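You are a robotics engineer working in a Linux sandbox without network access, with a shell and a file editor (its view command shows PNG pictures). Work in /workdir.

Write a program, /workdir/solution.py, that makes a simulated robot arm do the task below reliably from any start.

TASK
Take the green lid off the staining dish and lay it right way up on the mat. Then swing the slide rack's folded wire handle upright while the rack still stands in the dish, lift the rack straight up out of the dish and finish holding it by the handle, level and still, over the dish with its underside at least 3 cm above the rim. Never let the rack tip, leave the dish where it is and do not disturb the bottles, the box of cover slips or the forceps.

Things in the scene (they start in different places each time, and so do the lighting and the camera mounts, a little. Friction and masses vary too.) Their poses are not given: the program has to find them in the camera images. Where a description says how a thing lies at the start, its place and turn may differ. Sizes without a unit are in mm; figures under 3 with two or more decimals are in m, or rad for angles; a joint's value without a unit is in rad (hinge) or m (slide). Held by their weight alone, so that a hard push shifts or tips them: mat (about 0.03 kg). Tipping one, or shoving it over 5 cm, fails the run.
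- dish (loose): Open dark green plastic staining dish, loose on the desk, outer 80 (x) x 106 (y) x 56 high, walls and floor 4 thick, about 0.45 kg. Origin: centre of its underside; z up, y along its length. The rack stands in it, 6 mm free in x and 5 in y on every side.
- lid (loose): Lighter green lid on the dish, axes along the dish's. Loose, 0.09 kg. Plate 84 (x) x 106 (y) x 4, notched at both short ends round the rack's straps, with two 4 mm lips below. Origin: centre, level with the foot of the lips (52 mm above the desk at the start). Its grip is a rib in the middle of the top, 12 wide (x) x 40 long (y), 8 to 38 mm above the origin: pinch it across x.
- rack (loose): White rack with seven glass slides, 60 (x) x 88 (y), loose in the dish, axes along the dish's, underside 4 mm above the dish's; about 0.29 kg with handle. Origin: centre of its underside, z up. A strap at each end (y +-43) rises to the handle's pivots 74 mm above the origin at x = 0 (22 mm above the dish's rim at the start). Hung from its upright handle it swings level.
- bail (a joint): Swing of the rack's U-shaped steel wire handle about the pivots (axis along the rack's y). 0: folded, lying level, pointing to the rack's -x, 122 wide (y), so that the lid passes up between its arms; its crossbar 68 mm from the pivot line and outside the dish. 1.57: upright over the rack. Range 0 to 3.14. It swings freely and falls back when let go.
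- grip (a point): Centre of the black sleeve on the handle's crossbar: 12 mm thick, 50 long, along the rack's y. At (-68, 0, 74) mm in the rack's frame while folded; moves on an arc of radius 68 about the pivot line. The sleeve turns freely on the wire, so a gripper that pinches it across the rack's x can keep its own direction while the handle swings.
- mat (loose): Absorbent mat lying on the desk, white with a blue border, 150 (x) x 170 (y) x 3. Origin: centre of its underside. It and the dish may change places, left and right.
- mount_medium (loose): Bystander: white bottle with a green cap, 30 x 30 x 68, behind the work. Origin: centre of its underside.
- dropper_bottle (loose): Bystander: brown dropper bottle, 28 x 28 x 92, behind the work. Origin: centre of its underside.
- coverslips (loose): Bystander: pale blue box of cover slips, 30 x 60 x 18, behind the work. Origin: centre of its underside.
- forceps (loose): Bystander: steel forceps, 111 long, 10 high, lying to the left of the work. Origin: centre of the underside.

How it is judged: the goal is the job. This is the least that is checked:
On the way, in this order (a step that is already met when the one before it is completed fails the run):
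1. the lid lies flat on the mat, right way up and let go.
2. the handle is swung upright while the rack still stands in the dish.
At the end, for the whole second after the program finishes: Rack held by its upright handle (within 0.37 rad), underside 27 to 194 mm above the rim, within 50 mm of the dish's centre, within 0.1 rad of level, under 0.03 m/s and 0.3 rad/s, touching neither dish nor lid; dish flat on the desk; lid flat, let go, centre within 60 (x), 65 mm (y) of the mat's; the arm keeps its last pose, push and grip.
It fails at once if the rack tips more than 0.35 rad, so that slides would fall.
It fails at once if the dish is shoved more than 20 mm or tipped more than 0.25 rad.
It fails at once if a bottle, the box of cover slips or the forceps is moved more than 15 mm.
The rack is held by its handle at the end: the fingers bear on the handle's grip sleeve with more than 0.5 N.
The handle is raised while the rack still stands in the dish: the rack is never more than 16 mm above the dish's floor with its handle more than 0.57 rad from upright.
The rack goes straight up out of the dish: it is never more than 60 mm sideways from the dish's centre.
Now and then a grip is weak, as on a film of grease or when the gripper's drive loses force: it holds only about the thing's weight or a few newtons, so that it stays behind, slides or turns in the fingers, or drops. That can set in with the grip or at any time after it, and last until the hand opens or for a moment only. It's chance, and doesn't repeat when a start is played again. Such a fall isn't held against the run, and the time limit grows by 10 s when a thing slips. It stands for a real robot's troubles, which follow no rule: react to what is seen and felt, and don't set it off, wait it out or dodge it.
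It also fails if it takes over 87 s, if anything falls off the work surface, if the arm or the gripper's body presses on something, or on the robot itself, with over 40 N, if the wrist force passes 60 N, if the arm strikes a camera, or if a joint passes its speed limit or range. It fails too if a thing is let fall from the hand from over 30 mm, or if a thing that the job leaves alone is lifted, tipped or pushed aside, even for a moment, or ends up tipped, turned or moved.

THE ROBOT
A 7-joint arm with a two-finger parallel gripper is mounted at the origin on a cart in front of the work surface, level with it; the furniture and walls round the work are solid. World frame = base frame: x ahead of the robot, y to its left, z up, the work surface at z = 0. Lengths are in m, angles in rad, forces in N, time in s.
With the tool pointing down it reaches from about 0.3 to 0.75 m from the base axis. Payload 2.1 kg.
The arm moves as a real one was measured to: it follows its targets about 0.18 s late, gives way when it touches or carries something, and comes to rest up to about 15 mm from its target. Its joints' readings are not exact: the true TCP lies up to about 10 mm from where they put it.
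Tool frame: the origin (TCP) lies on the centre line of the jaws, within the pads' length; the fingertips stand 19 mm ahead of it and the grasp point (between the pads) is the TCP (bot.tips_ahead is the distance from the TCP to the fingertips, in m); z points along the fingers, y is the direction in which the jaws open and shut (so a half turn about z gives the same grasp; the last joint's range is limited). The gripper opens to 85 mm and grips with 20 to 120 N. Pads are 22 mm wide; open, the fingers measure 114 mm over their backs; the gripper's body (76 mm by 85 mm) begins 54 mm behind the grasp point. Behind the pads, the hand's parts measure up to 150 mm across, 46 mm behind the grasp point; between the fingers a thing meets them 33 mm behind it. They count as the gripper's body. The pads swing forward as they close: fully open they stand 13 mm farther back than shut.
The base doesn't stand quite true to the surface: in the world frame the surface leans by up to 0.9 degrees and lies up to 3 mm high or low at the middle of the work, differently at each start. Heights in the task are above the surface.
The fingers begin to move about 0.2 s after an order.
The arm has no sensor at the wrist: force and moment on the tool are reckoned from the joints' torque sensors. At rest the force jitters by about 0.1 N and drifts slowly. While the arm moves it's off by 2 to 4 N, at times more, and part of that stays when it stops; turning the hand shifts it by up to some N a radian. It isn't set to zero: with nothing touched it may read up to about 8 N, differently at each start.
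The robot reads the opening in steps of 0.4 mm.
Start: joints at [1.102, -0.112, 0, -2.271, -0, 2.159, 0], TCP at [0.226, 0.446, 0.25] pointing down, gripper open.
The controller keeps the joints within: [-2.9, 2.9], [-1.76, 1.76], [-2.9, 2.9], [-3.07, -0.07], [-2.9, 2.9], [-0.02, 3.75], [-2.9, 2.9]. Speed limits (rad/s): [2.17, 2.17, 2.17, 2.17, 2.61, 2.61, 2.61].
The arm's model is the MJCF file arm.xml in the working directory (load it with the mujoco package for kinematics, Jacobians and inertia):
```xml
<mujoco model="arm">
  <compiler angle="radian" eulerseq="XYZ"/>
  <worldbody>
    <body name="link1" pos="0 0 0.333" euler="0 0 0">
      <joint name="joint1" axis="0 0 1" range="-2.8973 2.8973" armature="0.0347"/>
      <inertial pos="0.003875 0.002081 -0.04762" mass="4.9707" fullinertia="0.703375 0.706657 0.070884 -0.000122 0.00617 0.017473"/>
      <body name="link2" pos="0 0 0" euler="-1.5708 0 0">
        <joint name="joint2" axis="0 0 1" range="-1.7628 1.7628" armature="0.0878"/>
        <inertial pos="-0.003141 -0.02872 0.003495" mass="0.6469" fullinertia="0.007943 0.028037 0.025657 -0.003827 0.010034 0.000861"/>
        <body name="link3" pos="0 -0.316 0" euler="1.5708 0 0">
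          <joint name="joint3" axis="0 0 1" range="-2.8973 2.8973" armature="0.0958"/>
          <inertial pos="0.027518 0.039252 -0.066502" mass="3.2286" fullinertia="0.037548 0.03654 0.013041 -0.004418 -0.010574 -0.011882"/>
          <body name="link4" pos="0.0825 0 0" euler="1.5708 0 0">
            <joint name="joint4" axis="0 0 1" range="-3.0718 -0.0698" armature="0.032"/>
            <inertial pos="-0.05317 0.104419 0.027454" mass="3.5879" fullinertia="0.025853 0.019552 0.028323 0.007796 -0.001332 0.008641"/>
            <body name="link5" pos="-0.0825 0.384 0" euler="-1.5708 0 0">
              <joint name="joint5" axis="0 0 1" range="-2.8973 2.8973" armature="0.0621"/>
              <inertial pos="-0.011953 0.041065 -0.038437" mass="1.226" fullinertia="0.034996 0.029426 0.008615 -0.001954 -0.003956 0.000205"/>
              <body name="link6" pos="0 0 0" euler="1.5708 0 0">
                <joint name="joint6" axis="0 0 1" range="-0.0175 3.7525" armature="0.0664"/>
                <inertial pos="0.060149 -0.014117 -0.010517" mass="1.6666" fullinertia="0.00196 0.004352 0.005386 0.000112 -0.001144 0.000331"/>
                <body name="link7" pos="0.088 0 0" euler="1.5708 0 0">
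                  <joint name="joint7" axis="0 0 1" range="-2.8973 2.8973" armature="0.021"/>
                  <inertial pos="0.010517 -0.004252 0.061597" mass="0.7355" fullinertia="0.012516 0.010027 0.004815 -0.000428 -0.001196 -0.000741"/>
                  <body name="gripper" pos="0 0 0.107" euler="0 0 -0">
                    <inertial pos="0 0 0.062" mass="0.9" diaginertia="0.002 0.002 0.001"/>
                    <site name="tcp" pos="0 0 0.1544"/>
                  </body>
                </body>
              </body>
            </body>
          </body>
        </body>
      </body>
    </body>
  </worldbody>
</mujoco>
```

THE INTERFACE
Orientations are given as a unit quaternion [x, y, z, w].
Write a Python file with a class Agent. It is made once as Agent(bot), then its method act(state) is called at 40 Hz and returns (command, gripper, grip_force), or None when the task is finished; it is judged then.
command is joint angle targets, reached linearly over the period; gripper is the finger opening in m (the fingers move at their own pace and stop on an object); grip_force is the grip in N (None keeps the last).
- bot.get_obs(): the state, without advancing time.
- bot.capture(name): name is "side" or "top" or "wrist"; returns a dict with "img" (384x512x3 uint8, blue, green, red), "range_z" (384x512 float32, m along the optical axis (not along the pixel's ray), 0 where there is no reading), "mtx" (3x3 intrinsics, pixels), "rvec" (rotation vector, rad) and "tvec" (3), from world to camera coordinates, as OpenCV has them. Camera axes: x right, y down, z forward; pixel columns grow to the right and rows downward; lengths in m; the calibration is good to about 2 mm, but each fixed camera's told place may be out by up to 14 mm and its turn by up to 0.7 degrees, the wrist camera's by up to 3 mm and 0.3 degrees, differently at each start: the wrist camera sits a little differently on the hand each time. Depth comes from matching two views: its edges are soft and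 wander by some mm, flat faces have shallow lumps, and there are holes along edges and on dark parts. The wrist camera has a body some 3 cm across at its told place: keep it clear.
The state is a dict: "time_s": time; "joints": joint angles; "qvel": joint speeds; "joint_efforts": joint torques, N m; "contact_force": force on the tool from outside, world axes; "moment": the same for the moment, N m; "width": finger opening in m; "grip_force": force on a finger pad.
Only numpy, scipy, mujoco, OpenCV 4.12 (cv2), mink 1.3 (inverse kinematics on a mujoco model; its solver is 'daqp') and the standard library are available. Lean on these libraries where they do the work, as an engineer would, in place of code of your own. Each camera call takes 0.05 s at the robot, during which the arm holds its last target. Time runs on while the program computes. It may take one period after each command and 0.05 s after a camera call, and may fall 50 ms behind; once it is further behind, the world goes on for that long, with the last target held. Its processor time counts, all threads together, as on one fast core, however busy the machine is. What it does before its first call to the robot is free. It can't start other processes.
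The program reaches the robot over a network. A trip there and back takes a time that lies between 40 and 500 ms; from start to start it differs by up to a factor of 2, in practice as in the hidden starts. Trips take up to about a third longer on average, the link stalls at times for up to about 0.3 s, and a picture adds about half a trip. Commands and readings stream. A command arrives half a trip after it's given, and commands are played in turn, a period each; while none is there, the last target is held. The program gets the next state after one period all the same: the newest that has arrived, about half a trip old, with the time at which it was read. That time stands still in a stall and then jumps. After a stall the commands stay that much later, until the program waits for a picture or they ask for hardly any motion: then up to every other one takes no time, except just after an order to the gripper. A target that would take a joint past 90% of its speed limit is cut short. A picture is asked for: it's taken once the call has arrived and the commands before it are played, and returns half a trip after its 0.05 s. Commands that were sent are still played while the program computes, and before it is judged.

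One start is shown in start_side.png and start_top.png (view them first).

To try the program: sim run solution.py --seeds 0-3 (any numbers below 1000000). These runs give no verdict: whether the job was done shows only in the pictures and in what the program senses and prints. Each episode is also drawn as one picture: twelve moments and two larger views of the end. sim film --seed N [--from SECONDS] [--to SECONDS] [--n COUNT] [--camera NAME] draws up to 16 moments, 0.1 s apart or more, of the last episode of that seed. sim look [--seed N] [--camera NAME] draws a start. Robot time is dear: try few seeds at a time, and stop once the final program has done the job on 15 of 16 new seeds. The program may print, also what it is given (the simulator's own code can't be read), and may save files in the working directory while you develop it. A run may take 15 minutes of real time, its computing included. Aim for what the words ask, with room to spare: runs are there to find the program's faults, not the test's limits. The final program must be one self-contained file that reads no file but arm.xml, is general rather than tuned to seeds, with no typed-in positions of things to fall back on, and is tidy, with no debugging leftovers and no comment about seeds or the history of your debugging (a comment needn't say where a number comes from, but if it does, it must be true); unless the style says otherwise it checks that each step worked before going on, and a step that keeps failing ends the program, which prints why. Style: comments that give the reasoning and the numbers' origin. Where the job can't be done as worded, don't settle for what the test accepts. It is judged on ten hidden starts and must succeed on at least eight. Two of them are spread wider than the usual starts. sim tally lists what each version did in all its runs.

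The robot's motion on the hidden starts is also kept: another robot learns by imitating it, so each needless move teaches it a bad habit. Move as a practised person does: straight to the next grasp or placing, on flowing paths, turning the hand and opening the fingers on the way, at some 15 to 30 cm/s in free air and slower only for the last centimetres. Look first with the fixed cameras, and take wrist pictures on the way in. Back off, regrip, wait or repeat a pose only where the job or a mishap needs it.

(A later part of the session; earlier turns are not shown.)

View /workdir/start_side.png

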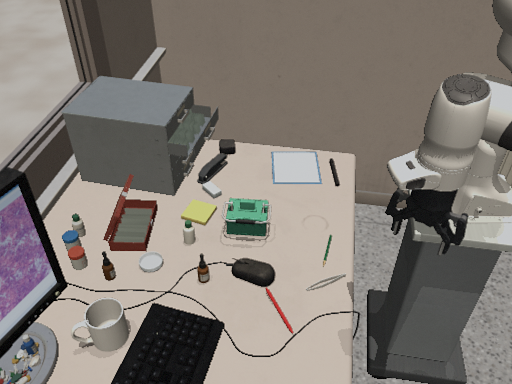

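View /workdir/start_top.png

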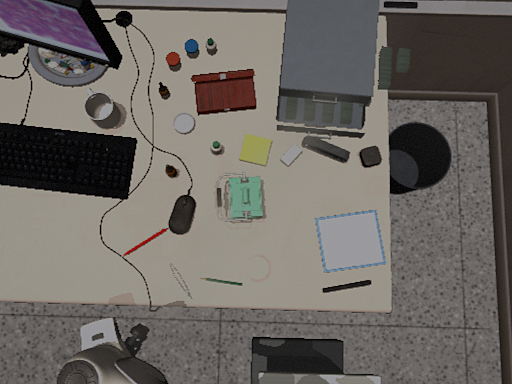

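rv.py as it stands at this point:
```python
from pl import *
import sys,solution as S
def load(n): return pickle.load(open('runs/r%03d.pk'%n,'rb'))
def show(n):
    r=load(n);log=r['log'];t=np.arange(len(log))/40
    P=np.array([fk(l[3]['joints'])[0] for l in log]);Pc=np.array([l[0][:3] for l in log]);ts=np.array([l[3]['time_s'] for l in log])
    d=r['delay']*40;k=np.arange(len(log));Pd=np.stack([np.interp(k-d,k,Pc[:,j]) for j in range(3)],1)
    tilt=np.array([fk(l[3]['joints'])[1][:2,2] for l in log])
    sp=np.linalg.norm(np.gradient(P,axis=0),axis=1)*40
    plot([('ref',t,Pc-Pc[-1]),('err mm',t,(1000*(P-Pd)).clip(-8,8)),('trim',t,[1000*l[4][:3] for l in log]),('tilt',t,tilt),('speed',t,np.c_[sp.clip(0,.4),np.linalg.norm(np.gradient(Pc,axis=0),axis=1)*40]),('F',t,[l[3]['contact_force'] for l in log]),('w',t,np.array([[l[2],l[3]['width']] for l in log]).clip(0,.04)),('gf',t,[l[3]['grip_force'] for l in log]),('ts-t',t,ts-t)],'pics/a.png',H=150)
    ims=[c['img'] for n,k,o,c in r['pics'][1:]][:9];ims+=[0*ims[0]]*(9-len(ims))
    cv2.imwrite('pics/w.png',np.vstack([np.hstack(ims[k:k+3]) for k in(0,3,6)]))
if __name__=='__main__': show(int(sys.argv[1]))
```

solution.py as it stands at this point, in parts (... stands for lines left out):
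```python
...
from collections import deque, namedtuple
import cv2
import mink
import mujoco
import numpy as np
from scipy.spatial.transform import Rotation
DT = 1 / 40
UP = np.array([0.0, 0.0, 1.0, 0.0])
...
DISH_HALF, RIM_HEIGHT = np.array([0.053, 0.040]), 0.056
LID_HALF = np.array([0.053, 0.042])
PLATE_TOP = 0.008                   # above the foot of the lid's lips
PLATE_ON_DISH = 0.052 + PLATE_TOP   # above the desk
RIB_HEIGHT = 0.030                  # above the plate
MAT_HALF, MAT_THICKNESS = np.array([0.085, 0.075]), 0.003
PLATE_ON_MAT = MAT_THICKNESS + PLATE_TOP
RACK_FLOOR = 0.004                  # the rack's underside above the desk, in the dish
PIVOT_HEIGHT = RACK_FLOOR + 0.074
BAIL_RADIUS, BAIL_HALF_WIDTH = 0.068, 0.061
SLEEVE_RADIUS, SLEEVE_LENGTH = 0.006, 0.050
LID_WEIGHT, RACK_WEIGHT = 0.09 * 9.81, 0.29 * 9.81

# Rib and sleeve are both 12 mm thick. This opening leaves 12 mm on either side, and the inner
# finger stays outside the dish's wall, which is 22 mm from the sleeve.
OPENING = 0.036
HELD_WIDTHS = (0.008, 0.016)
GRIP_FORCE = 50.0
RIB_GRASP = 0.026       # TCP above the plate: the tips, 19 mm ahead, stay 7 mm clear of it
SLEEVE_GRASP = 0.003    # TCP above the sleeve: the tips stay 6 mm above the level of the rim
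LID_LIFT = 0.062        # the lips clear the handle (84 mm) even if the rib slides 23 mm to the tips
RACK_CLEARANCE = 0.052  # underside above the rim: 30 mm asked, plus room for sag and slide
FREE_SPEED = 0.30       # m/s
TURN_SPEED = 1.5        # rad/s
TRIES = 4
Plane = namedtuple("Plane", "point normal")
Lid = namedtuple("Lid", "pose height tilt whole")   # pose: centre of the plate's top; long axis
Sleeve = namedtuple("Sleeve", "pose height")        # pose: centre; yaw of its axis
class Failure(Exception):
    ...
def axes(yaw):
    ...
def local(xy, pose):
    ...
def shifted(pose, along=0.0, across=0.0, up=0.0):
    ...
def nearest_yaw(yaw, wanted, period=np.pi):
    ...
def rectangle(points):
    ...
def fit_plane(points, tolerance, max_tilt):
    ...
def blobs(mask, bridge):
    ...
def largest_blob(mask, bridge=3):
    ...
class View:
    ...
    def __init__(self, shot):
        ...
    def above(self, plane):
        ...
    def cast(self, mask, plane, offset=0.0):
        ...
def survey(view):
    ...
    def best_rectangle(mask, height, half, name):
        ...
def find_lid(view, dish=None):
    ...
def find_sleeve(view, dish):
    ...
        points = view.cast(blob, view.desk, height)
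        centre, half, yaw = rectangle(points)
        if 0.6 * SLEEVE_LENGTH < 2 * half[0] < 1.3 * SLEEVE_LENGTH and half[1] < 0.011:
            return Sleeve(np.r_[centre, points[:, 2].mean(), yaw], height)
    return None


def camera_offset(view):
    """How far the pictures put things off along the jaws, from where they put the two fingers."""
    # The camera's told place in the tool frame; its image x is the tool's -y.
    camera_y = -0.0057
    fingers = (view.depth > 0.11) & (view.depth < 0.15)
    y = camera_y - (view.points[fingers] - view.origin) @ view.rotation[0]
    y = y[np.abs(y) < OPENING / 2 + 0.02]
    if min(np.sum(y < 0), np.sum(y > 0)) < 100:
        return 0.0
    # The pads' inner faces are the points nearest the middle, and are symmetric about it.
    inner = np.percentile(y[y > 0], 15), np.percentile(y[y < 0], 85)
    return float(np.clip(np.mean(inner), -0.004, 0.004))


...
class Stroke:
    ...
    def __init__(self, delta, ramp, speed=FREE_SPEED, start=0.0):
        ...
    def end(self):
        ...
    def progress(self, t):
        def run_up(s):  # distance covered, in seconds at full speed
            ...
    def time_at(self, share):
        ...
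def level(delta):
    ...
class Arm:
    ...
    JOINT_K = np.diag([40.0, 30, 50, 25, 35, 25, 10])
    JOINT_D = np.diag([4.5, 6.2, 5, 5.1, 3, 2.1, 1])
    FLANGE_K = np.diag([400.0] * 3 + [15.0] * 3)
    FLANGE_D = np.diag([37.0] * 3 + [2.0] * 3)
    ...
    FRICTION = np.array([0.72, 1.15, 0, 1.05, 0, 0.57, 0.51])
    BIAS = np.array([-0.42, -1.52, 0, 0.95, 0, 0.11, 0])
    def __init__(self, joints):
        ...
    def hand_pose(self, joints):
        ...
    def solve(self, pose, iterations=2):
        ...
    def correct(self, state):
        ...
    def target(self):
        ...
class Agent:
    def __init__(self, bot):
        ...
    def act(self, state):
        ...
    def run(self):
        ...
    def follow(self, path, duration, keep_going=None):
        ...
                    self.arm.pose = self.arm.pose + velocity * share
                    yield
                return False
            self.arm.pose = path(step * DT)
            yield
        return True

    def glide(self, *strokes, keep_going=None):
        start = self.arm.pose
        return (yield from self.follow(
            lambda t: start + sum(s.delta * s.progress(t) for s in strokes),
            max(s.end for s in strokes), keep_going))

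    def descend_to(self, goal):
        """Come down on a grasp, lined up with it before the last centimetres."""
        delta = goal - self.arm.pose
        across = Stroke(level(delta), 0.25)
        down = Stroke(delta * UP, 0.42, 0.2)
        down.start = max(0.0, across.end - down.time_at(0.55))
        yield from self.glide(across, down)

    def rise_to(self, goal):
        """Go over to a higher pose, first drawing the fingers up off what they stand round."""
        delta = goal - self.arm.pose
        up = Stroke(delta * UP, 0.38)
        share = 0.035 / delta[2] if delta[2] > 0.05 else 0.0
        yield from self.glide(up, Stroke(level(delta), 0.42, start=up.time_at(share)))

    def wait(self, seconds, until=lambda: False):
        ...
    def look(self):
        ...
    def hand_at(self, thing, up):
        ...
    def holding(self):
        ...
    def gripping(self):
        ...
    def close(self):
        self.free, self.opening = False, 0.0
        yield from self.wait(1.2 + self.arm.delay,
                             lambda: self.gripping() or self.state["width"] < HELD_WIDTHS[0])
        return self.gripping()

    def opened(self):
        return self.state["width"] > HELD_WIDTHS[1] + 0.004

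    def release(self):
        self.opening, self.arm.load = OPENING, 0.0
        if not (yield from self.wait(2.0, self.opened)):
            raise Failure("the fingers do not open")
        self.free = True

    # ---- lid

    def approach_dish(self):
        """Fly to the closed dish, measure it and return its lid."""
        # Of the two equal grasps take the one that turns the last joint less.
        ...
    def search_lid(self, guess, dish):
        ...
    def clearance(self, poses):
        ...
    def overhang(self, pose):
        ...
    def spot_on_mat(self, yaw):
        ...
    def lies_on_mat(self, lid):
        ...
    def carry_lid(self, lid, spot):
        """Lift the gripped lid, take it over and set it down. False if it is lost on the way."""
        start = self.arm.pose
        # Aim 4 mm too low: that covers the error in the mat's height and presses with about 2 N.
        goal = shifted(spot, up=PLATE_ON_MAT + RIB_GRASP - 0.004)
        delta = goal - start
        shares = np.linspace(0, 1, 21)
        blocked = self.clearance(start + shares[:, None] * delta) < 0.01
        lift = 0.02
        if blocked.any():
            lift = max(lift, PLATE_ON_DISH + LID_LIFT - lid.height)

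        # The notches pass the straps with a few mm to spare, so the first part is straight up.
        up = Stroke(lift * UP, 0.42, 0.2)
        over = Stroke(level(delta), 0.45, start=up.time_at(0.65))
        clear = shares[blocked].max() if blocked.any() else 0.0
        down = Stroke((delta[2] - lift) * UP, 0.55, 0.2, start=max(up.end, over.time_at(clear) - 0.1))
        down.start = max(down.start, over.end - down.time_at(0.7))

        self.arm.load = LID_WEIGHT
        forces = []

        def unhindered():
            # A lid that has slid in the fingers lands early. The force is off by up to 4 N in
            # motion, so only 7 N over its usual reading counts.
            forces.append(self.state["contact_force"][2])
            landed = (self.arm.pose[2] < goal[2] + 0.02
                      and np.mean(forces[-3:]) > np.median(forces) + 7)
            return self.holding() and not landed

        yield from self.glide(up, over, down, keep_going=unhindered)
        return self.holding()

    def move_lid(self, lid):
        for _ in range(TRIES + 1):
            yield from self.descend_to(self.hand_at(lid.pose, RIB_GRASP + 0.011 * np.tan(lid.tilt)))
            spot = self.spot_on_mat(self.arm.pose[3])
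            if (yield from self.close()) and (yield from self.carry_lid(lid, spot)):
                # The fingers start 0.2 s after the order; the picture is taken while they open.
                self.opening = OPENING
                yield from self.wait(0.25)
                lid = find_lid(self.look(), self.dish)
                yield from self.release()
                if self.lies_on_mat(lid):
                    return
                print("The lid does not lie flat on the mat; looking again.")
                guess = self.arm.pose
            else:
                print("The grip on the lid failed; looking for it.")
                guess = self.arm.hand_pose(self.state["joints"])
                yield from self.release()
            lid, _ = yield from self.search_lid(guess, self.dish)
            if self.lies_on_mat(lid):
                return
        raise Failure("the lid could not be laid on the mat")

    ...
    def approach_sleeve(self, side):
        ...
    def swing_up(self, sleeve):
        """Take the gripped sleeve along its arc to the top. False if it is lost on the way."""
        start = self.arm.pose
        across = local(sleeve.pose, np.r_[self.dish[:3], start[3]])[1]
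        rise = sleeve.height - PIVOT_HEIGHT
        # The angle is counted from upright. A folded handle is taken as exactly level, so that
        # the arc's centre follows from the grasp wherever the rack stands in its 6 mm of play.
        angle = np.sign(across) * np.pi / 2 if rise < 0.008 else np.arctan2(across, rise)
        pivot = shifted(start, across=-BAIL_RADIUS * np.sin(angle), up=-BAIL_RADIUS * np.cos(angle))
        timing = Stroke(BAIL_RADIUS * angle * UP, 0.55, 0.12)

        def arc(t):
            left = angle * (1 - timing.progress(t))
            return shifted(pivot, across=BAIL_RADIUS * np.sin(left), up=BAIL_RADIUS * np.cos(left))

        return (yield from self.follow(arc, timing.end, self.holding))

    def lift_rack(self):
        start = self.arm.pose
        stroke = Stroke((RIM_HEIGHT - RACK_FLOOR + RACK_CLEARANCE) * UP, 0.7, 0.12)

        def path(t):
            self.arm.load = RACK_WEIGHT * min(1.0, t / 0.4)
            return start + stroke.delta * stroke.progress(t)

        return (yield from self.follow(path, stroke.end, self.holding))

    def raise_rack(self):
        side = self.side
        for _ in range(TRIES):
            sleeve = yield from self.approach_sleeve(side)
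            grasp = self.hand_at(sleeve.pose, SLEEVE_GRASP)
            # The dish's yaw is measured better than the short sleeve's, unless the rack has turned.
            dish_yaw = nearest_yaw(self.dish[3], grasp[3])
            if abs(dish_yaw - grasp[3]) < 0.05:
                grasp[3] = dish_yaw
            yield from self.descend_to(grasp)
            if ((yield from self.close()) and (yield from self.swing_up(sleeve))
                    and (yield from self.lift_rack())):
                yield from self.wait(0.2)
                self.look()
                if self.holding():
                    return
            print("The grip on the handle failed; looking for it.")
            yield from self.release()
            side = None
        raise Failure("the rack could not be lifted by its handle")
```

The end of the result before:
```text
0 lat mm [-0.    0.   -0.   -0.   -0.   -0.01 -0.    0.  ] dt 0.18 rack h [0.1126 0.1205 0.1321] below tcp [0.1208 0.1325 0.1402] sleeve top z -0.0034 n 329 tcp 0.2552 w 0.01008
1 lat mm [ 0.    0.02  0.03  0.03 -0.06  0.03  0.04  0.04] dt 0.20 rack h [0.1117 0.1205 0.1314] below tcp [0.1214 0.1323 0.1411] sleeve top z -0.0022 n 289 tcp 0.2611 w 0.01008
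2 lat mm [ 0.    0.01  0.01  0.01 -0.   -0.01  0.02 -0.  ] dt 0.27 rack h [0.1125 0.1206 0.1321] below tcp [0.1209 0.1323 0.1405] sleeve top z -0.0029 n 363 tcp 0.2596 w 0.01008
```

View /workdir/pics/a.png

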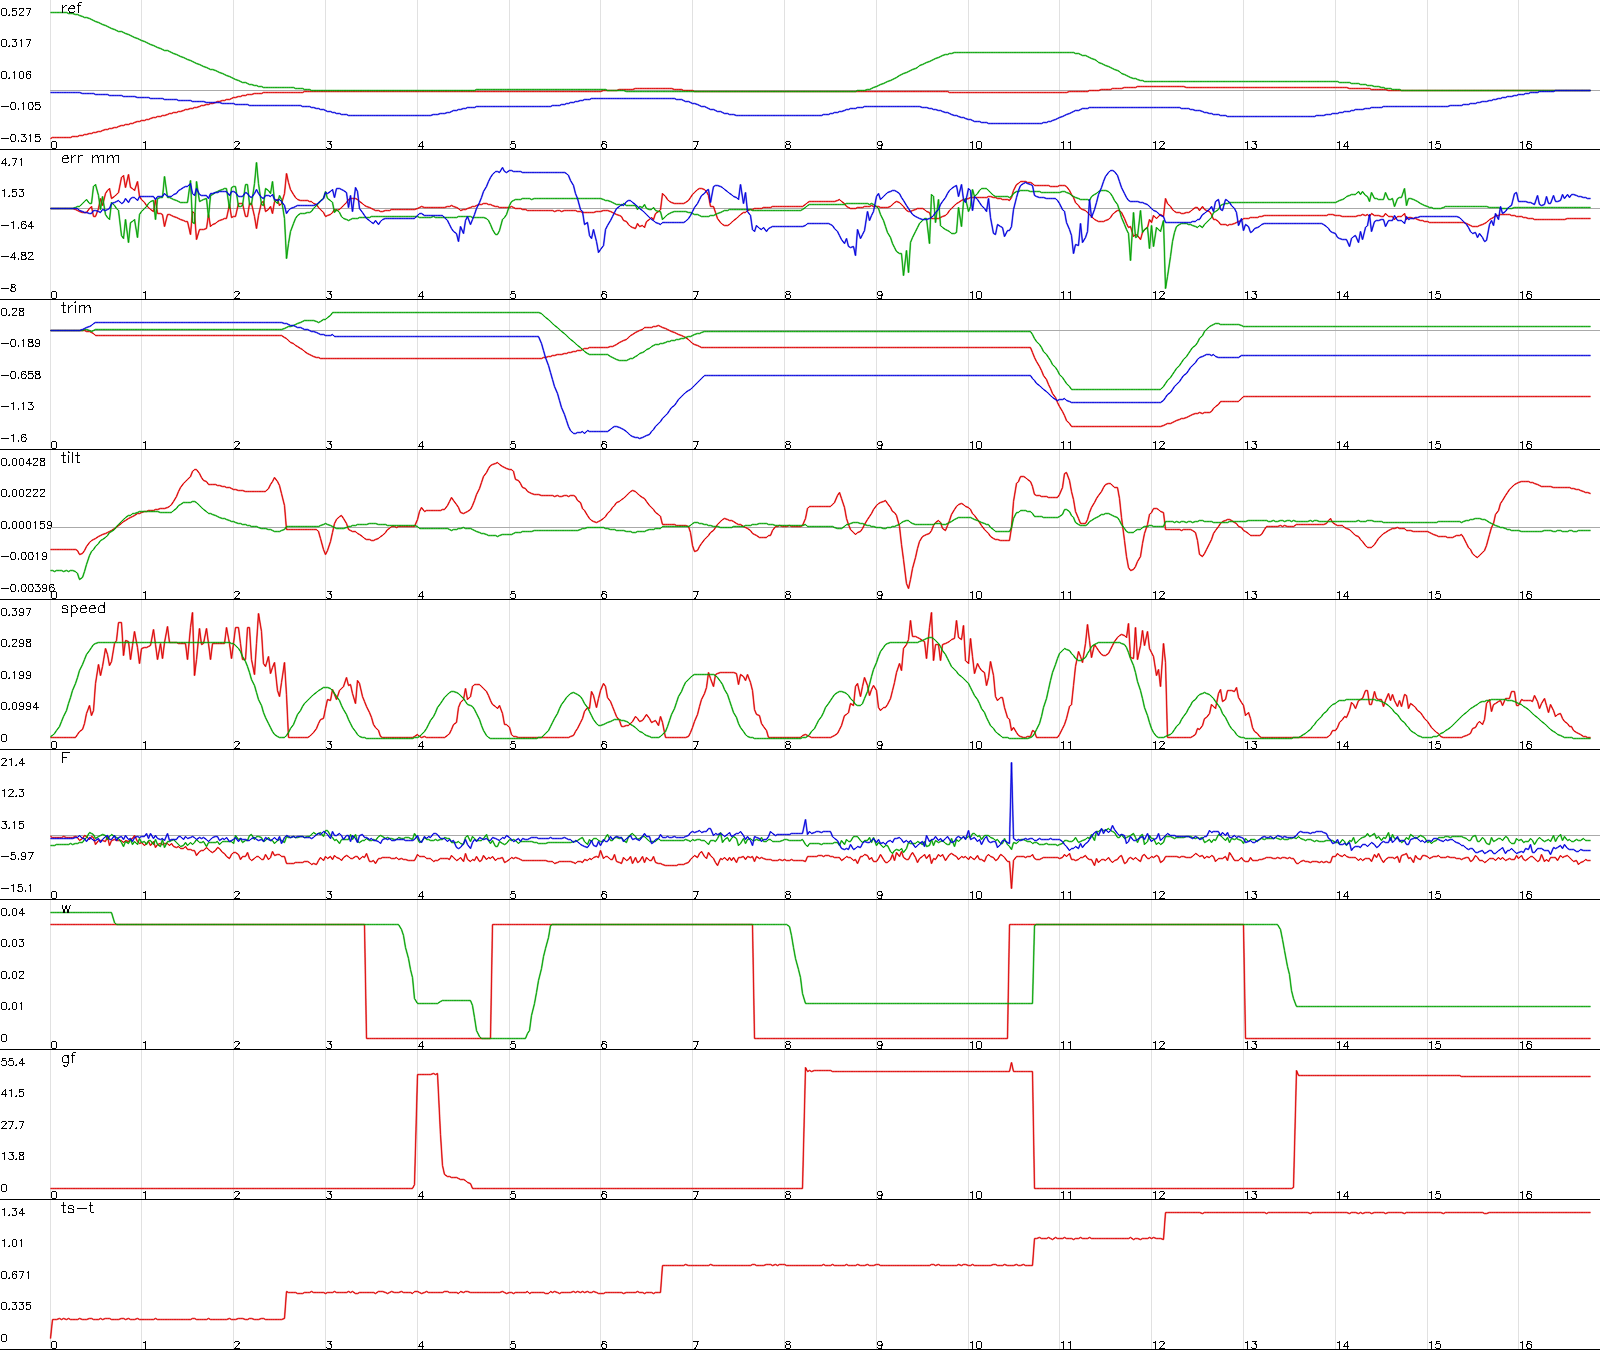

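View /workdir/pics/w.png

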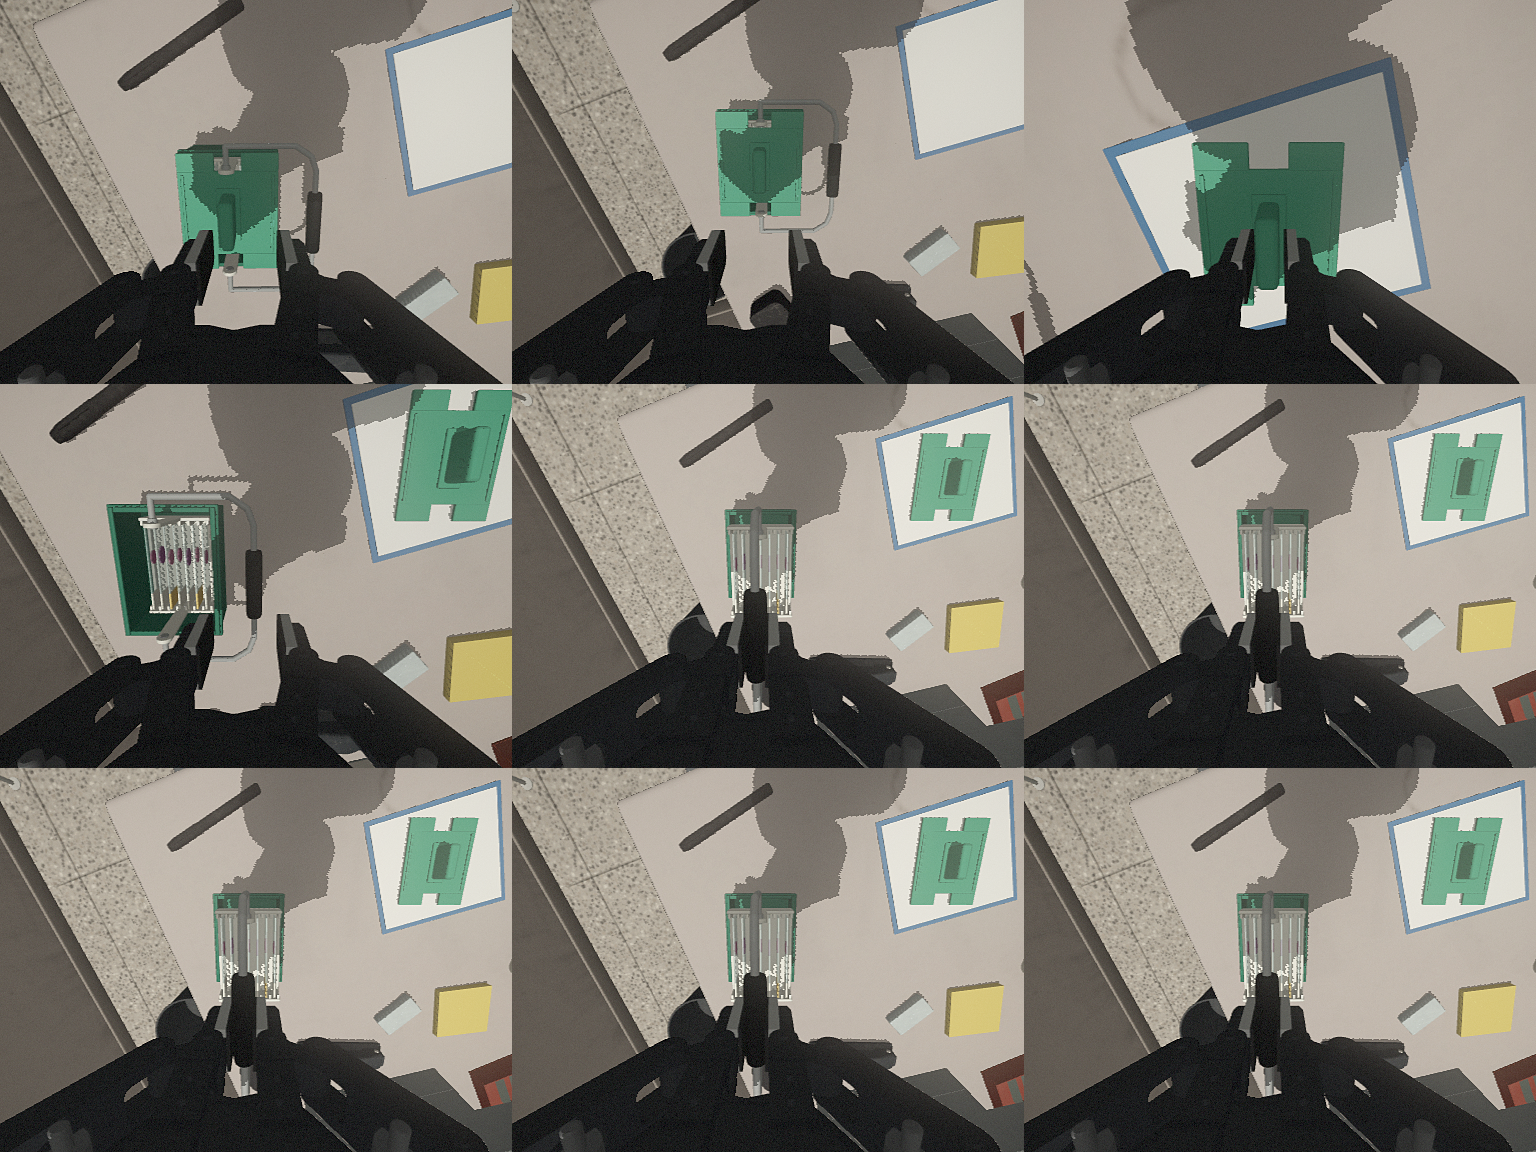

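```bash
cd /workdir; python - <<'E'
s=open('solution.py').read()
def rep(a,b):
    global s
    assert s.count(a)==1,a
    s=s.replace(a,b)
rep('''def camera_offset(view):''','''def measure_hanging(view, hand):
    """How far the sleeve's axis lies below the TCP, and the rack's underside above the rim."""
    along, across = np.moveaxis(np.abs(local(view.points, hand)), -1, 0)
    below = hand[2] - view.points[..., 2]
    # The pads hide the sleeve's middle 22 mm; its end stands out towards the camera.
    sleeve = (view.valid & view.dark & (along > 0.014) & (along < 0.03) & (across < 0.005)
              & (np.abs(below) < 0.025))
    rack = view.valid & ~view.green & (along < 0.04) & (across < 0.025) & (below > 0.08)
    if sleeve.sum() < 30 or rack.sum() < 200:
        return None
    # The lowest that the camera sees of the rack measured 4 mm above its underside.
    underside = np.percentile(view.height[rack], 10) - 0.004
    return np.median(below[sleeve]) + 0.9 * SLEEVE_RADIUS, underside - RIM_HEIGHT


def camera_offset(view):''')
rep('''    def glide(self, *strokes, keep_going=None):
        start = self.arm.pose
        return (yield from self.follow(
            lambda t: start + sum(s.delta * s.progress(t) for s in strokes),
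            max(s.end for s in strokes), keep_going))

    def descend_to(self, goal):
        """Come down on a grasp, lined up with it before the last centimetres."""
''','''    def glide(self, *strokes, keep_going=None, then_opening=None):
        """Play overlapping strokes. `then_opening` is ordered so as to take effect on arrival."""
        start, end = self.arm.pose, max(s.end for s in strokes)

        def path(t):
            if then_opening is not None and t > end - FINGER_DELAY:
                self.opening = then_opening
            return start + sum(s.delta * s.progress(t) for s in strokes)

        return (yield from self.follow(path, end, keep_going))

    def grasp(self, goal):
        """Come down on a thing, lined up with it before the last centimetres, and grip it."""
''')
rep('''        yield from self.glide(across, down)
''','''        yield from self.glide(across, down, then_opening=0.0)
        return (yield from self.close())
''')
rep('''start=up.time_at(share)))
''','''start=up.time_at(share)))
        self.free = True
''')
rep('''GRIP_FORCE = 50.0
''','''GRIP_FORCE = 50.0       # N, mid-range; over 15 times the rack's weight
FINGER_DELAY = 0.2      # s from an order to the fingers' moving
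''')
rep('''        yield from self.wait(1.2 + self.arm.delay,
                             lambda: self.gripping() or self.state["width"] < HELD_WIDTHS[0])
''','''        # Closing takes 0.4 s from the order; the rest allows for the link and a stall.
        yield from self.wait(0.8 + self.arm.delay,
                             lambda: self.gripping() or self.state["width"] < HELD_WIDTHS[0])
''')
rep('''    def release(self):
        self.opening, self.arm.load = OPENING, 0.0
        if not (yield from self.wait(2.0, self.opened)):
            raise Failure("the fingers do not open")
        self.free = True
''','''    def release(self, opening=OPENING):
        self.opening, self.arm.load = opening, 0.0
        if not (yield from self.wait(2.0, self.opened)):
            raise Failure("the fingers do not open")
''')
rep('''        # Aim 4 mm too low: that covers the error in the mat's height and presses with about 2 N.
        goal = shifted(spot, up=PLATE_ON_MAT + RIB_GRASP - 0.004)
''','''        goal = shifted(spot, up=PLATE_ON_MAT + RIB_GRASP + 0.008)
''')
rep('''        down = Stroke((delta[2] - lift) * UP, 0.55, 0.2, start=max(up.end, over.time_at(clear) - 0.1))
        down.start = max(down.start, over.end - down.time_at(0.7))
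''','''        down = Stroke((delta[2] - lift) * UP, 0.4, 0.22)
        down.start = max(up.end, over.time_at(clear) - 0.1, over.end - down.time_at(0.75))
        # The last 8 mm are slow and go on 4 mm too far, which covers the error in the mat's
        # height and presses with about 2 N.
        land = Stroke(-0.012 * UP, 0.15, 0.03, start=down.end - 0.2)
''')
rep('''goal[2] + 0.02
''','''goal[2] + 0.01
''')
rep('''self.glide(up, over, down, keep_going=unhindered)''','''self.glide(up, over, down, land, keep_going=unhindered, then_opening=OPENING)''')
rep('''            yield from self.descend_to(self.hand_at(lid.pose, RIB_GRASP + 0.011 * np.tan(lid.tilt)))
            spot = self.spot_on_mat(self.arm.pose[3])
            if (yield from self.close()) and (yield from self.carry_lid(lid, spot)):
                # The fingers start 0.2 s after the order; the picture is taken while they open.
                self.opening = OPENING
                yield from self.wait(0.25)
''','''            # On a leaning lid the pads' corners, 11 mm from their middle, need more room.
            goal = self.hand_at(lid.pose, RIB_GRASP + 0.011 * np.tan(lid.tilt))
            spot = self.spot_on_mat(goal[3])
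            if (yield from self.grasp(goal)) and (yield from self.carry_lid(lid, spot)):
                # The picture is taken while the fingers open, so the check costs no extra stop.
                self.opening = OPENING
                yield from self.wait(0.1)
''')
rep("UP, 0.55, 0.12)","UP, 0.45, 0.15)")
a=s.index("    def lift_rack(self):")
s=s[:a]+'''    def lift_rack(self):
        """Lift straight up. True if the rack then hangs clear in a firm grip."""
        start = self.arm.pose
        stroke = Stroke((RIM_HEIGHT - RACK_FLOOR + RACK_CLEARANCE) * UP, 0.55, 0.15)

        def path(t):
            self.arm.load = RACK_WEIGHT * min(1.0, t / 0.3)
            return start + stroke.delta * stroke.progress(t)

        if not (yield from self.follow(path, stroke.end, self.gripping)):
            return False
        yield from self.wait(0.15)      # the arm's last creep
        view = self.look()
        hanging = measure_hanging(view, self.arm.hand_pose(self.state["joints"]))
        if hanging is None or not self.gripping():
            return False
        # A slippery grip shows only in the picture. A firm one keeps the sleeve within about
        # 1 mm of where it was taken, so 4 mm means that it is sliding.
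        sleeve_depth, clearance = hanging
        if sleeve_depth > SLEEVE_GRASP + 0.004 or clearance < 0.035:
            return False
        print(f"Done: the rack hangs {clearance * 1000:.0f} mm above the rim.")
        return True

    def hoist(self):
        """Lift the rack by its upright handle, renewing a weak grip. False if the sleeve is lost."""
        standing = self.arm.pose
        for _ in range(TRIES):
            if self.gripping() and (yield from self.lift_rack()):
                return True
            if not self.holding():
                return False
            print("The grip on the handle is weak; gripping again with the rack in the dish.")
            back = standing - self.arm.pose
            if back[2] < -0.001 and not (
                    yield from self.glide(Stroke(back, 0.45, 0.15), keep_going=self.holding)):
                return False
            # Opened just 6 mm a side, the fingers keep the handle from falling.
            yield from self.release(2 * SLEEVE_RADIUS + 0.012)
            yield from self.close()
        raise Failure("the grip on the handle stays weak")

    def raise_rack(self):
        side = self.side
        for _ in range(TRIES):
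            sleeve = yield from self.approach_sleeve(side)
            goal = self.hand_at(sleeve.pose, SLEEVE_GRASP)
            # The dish's yaw is measured better than the short sleeve's, unless the rack has turned.
            dish_yaw = nearest_yaw(self.dish[3], goal[3])
            if abs(dish_yaw - goal[3]) < 0.07:
                goal[3] = dish_yaw
            if ((yield from self.grasp(goal)) and (yield from self.swing_up(sleeve))
                    and (yield from self.hoist())):
                return
            print("The grip on the handle failed; looking for it.")
            yield from self.release()
            side = None
        raise Failure("the rack could not be lifted by its handle")
'''
open('solution.py','w').write(s)
E
cat > t3.py <<'E'
from rv import *
for n in map(int,sys.argv[1:]):
    r=load(n)
    for nm,k,o,c in r['pics'][1:-7]:
        v=S.View(c);p,R=fk(o['joints']);hand=np.r_[p,np.arctan2(R[1,0],R[0,0])];l=S.find_lid(v,r['dish']);s=S.find_sleeve(v,r['dish'])
        print(n,k,'z %.3f'%p[2],'lid',l and (S.local(l.pose,hand).round(4),S.local(l.pose,r['mat']).round(3),'%.4f %.3f'%(l.height,l.tilt),bool(l.whole)),'sl',s and (S.local(s.pose,r['dish']),'%.4f %.3f'%(s.height,S.nearest_yaw(s.pose[3]-r['dish'][3],0))),'hang',np.array(S.measure_hanging(v,hand) or []))
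E
python t3.py 0 1 2 | sed 's/array//g'
(cat solution.py wrap.txt; echo BURST=7) > dev.py; sim run dev.py --seeds 3-8
```

```text
0 93 z 0.160 lid (([-0.0147, -0.0054]), ([-0.151,  0.027]), '0.0600 0.001', True) sl (([-0.0024, -0.0684]), '0.0775 0.011') hang []
0 246 z 0.040 lid (([0.0009, 0.0008]), ([ 0.003, -0.003]), '0.0109 0.006', True) sl None hang []
0 304 z 0.142 lid (([0.0637, 0.2018]), ([-0.002, -0.003]), '0.0107 0.003', True) sl (([-0.0001, -0.0677]), '0.0781 -0.012') hang []
0 488 z 0.255 lid (([0.078 , 0.1326]), ([-0.002, -0.006]), '0.0109 0.004', True) sl None hang [0.002  0.0527]
1 86 z 0.159 lid (([-0.0134, -0.003 ]), ([ 0.185, -0.069]), '0.0600 0.003', True) sl (([0.0019, 0.0676]), '0.0780 0.023') hang []
1 242 z 0.208 lid (([-0.0192, -0.0013]), ([ 0.183, -0.072]), '0.0599 0.002', True) sl (([0.0018, 0.0666]), '0.0777 0.062') hang []
1 399 z 0.042 lid (([0.0007, 0.0016]), ([ 0.001, -0.001]), '0.0111 0.006', True) sl None hang []
1 459 z 0.147 lid None sl (([0.0045, 0.0637]), '0.0781 -0.009') hang []
1 644 z 0.261 lid None sl None hang [0.0033 0.0515]
2 102 z 0.160 lid (([ 0.012 , -0.0189]), ([-0.26 , -0.017]), '0.0601 0.006', True) sl (([0.0033, 0.0686]), '0.0778 0.013') hang []
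2 266 z 0.209 lid (([-0.018 , -0.0043]), ([-0.263, -0.019]), '0.0601 0.007', True) sl (([ 0.0033, -0.0028]), '0.0839 -0.004') hang []
2 428 z 0.041 lid (([-0.0031, -0.0017]), ([0.001, 0.001]), '0.0111 0.008', True) sl None hang []
2 485 z 0.145 lid (([-0.1  ,  0.173]), ([-0.005,  0.001]), '0.0108 0.002', True) sl (([0.004 , 0.0684]), '0.0779 -0.012') hang []
2 672 z 0.260 lid (([-0.089 ,  0.2352]), ([-0.008, -0.001]), '0.0107 0.004', True) sl None hang [0.0024 0.0526]
seed 3: ran (15.27 s)
  peaks (forces smoothed over 0.04 s; joint_speed as a share of its limit): {'wrist_N': 5.7, 'joint_speed': 0.3}
  printed:
    Done: the rack hangs 53 mm above the rim.
    runs/r003.pk done at 12.3667 dish [ 0.56922114 -0.01415109  0.00242879  0.06493259] mat [0.60174495 0.21273322 0.00242879 1.36909077] delay 0.20829999999999999
seed 4: ran (14.48 s)
  peaks (forces smoothed over 0.04 s; joint_speed as a share of its limit): {'wrist_N': 5.66, 'joint_speed': 0.41}
  printed:
    Done: the rack hangs 52 mm above the rim.
    runs/r004.pk done at 11.85 dish [0.57413357 0.1728871  0.00545241 1.81189155] mat [0.54275811 0.00937902 0.00545241 1.36597474] delay 0.19169999999999998
seed 5: ran (20.01 s, 0.05 s of it while the program computed)
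  peaks (forces smoothed over 0.04 s; joint_speed as a share of its limit): {'wrist_N': 5.24, 'joint_speed': 0.32}
  printed:
    The grip on the lid failed; looking for it.
    Done: the rack hangs 54 mm above the rim.
    runs/r006.pk done at 17.25 dish [ 0.56854099 -0.09143675 -0.00155588 -1.10432469] mat [ 0.52978086  0.17146209 -0.00155588  1.28865545] delay 0.19169999999999998
seed 6: ran (15.14 s)
  peaks (forces smoothed over 0.04 s; joint_speed as a share of its limit): {'wrist_N': 7.59, 'joint_speed': 0.57}
  printed:
    Done: the rack hangs 53 mm above the rim.
    runs/r005.pk done at 12.225 dish [0.64311731 0.10149889 0.00714183 0.29828183] mat [0.49207371 0.00837522 0.00714183 1.4742606 ] delay 0.2
seed 7: ran (18.63 s)
  peaks (forces smoothed over 0.04 s; joint_speed as a share of its limit): {'wrist_N': 3.94, 'joint_speed': 0.34}
  printed:
    Done: the rack hangs 50 mm above the rim.
    runs/r008.pk done at 15.4083 dish [ 0.50265467 -0.12822023  0.00152837 -0.25106951] mat [5.94696969e-01 1.10608369e-01 1.52836571e-03 1.77209632e+00] delay 0.2333
seed 8: ran (14.78 s)
  peaks (forces smoothed over 0.04 s; joint_speed as a share of its limit): {'wrist_N': 6.25, 'joint_speed': 0.39}
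  printed:
    Done: the rack hangs 50 mm above the rim.
    runs/r007.pk done at 12.0167 dish [ 0.54706085  0.22956306  0.00551008 -0.90227944] mat [0.55268574 0.00549411 0.00551008 1.6990846 ] delay 0.20829999999999999
seed 3 drawn, picture: /workdir/pics/film_18_3.png
seed 4 drawn, picture: /workdir/pics/film_18_4.png
seed 5 drawn, picture: /workdir/pics/film_18_5.png
seed 6 drawn, picture: /workdir/pics/film_18_6.png
seed 7 drawn, picture: /workdir/pics/film_18_7.png
seed 8 drawn, picture: /workdir/pics/film_18_8.png
6 run
```

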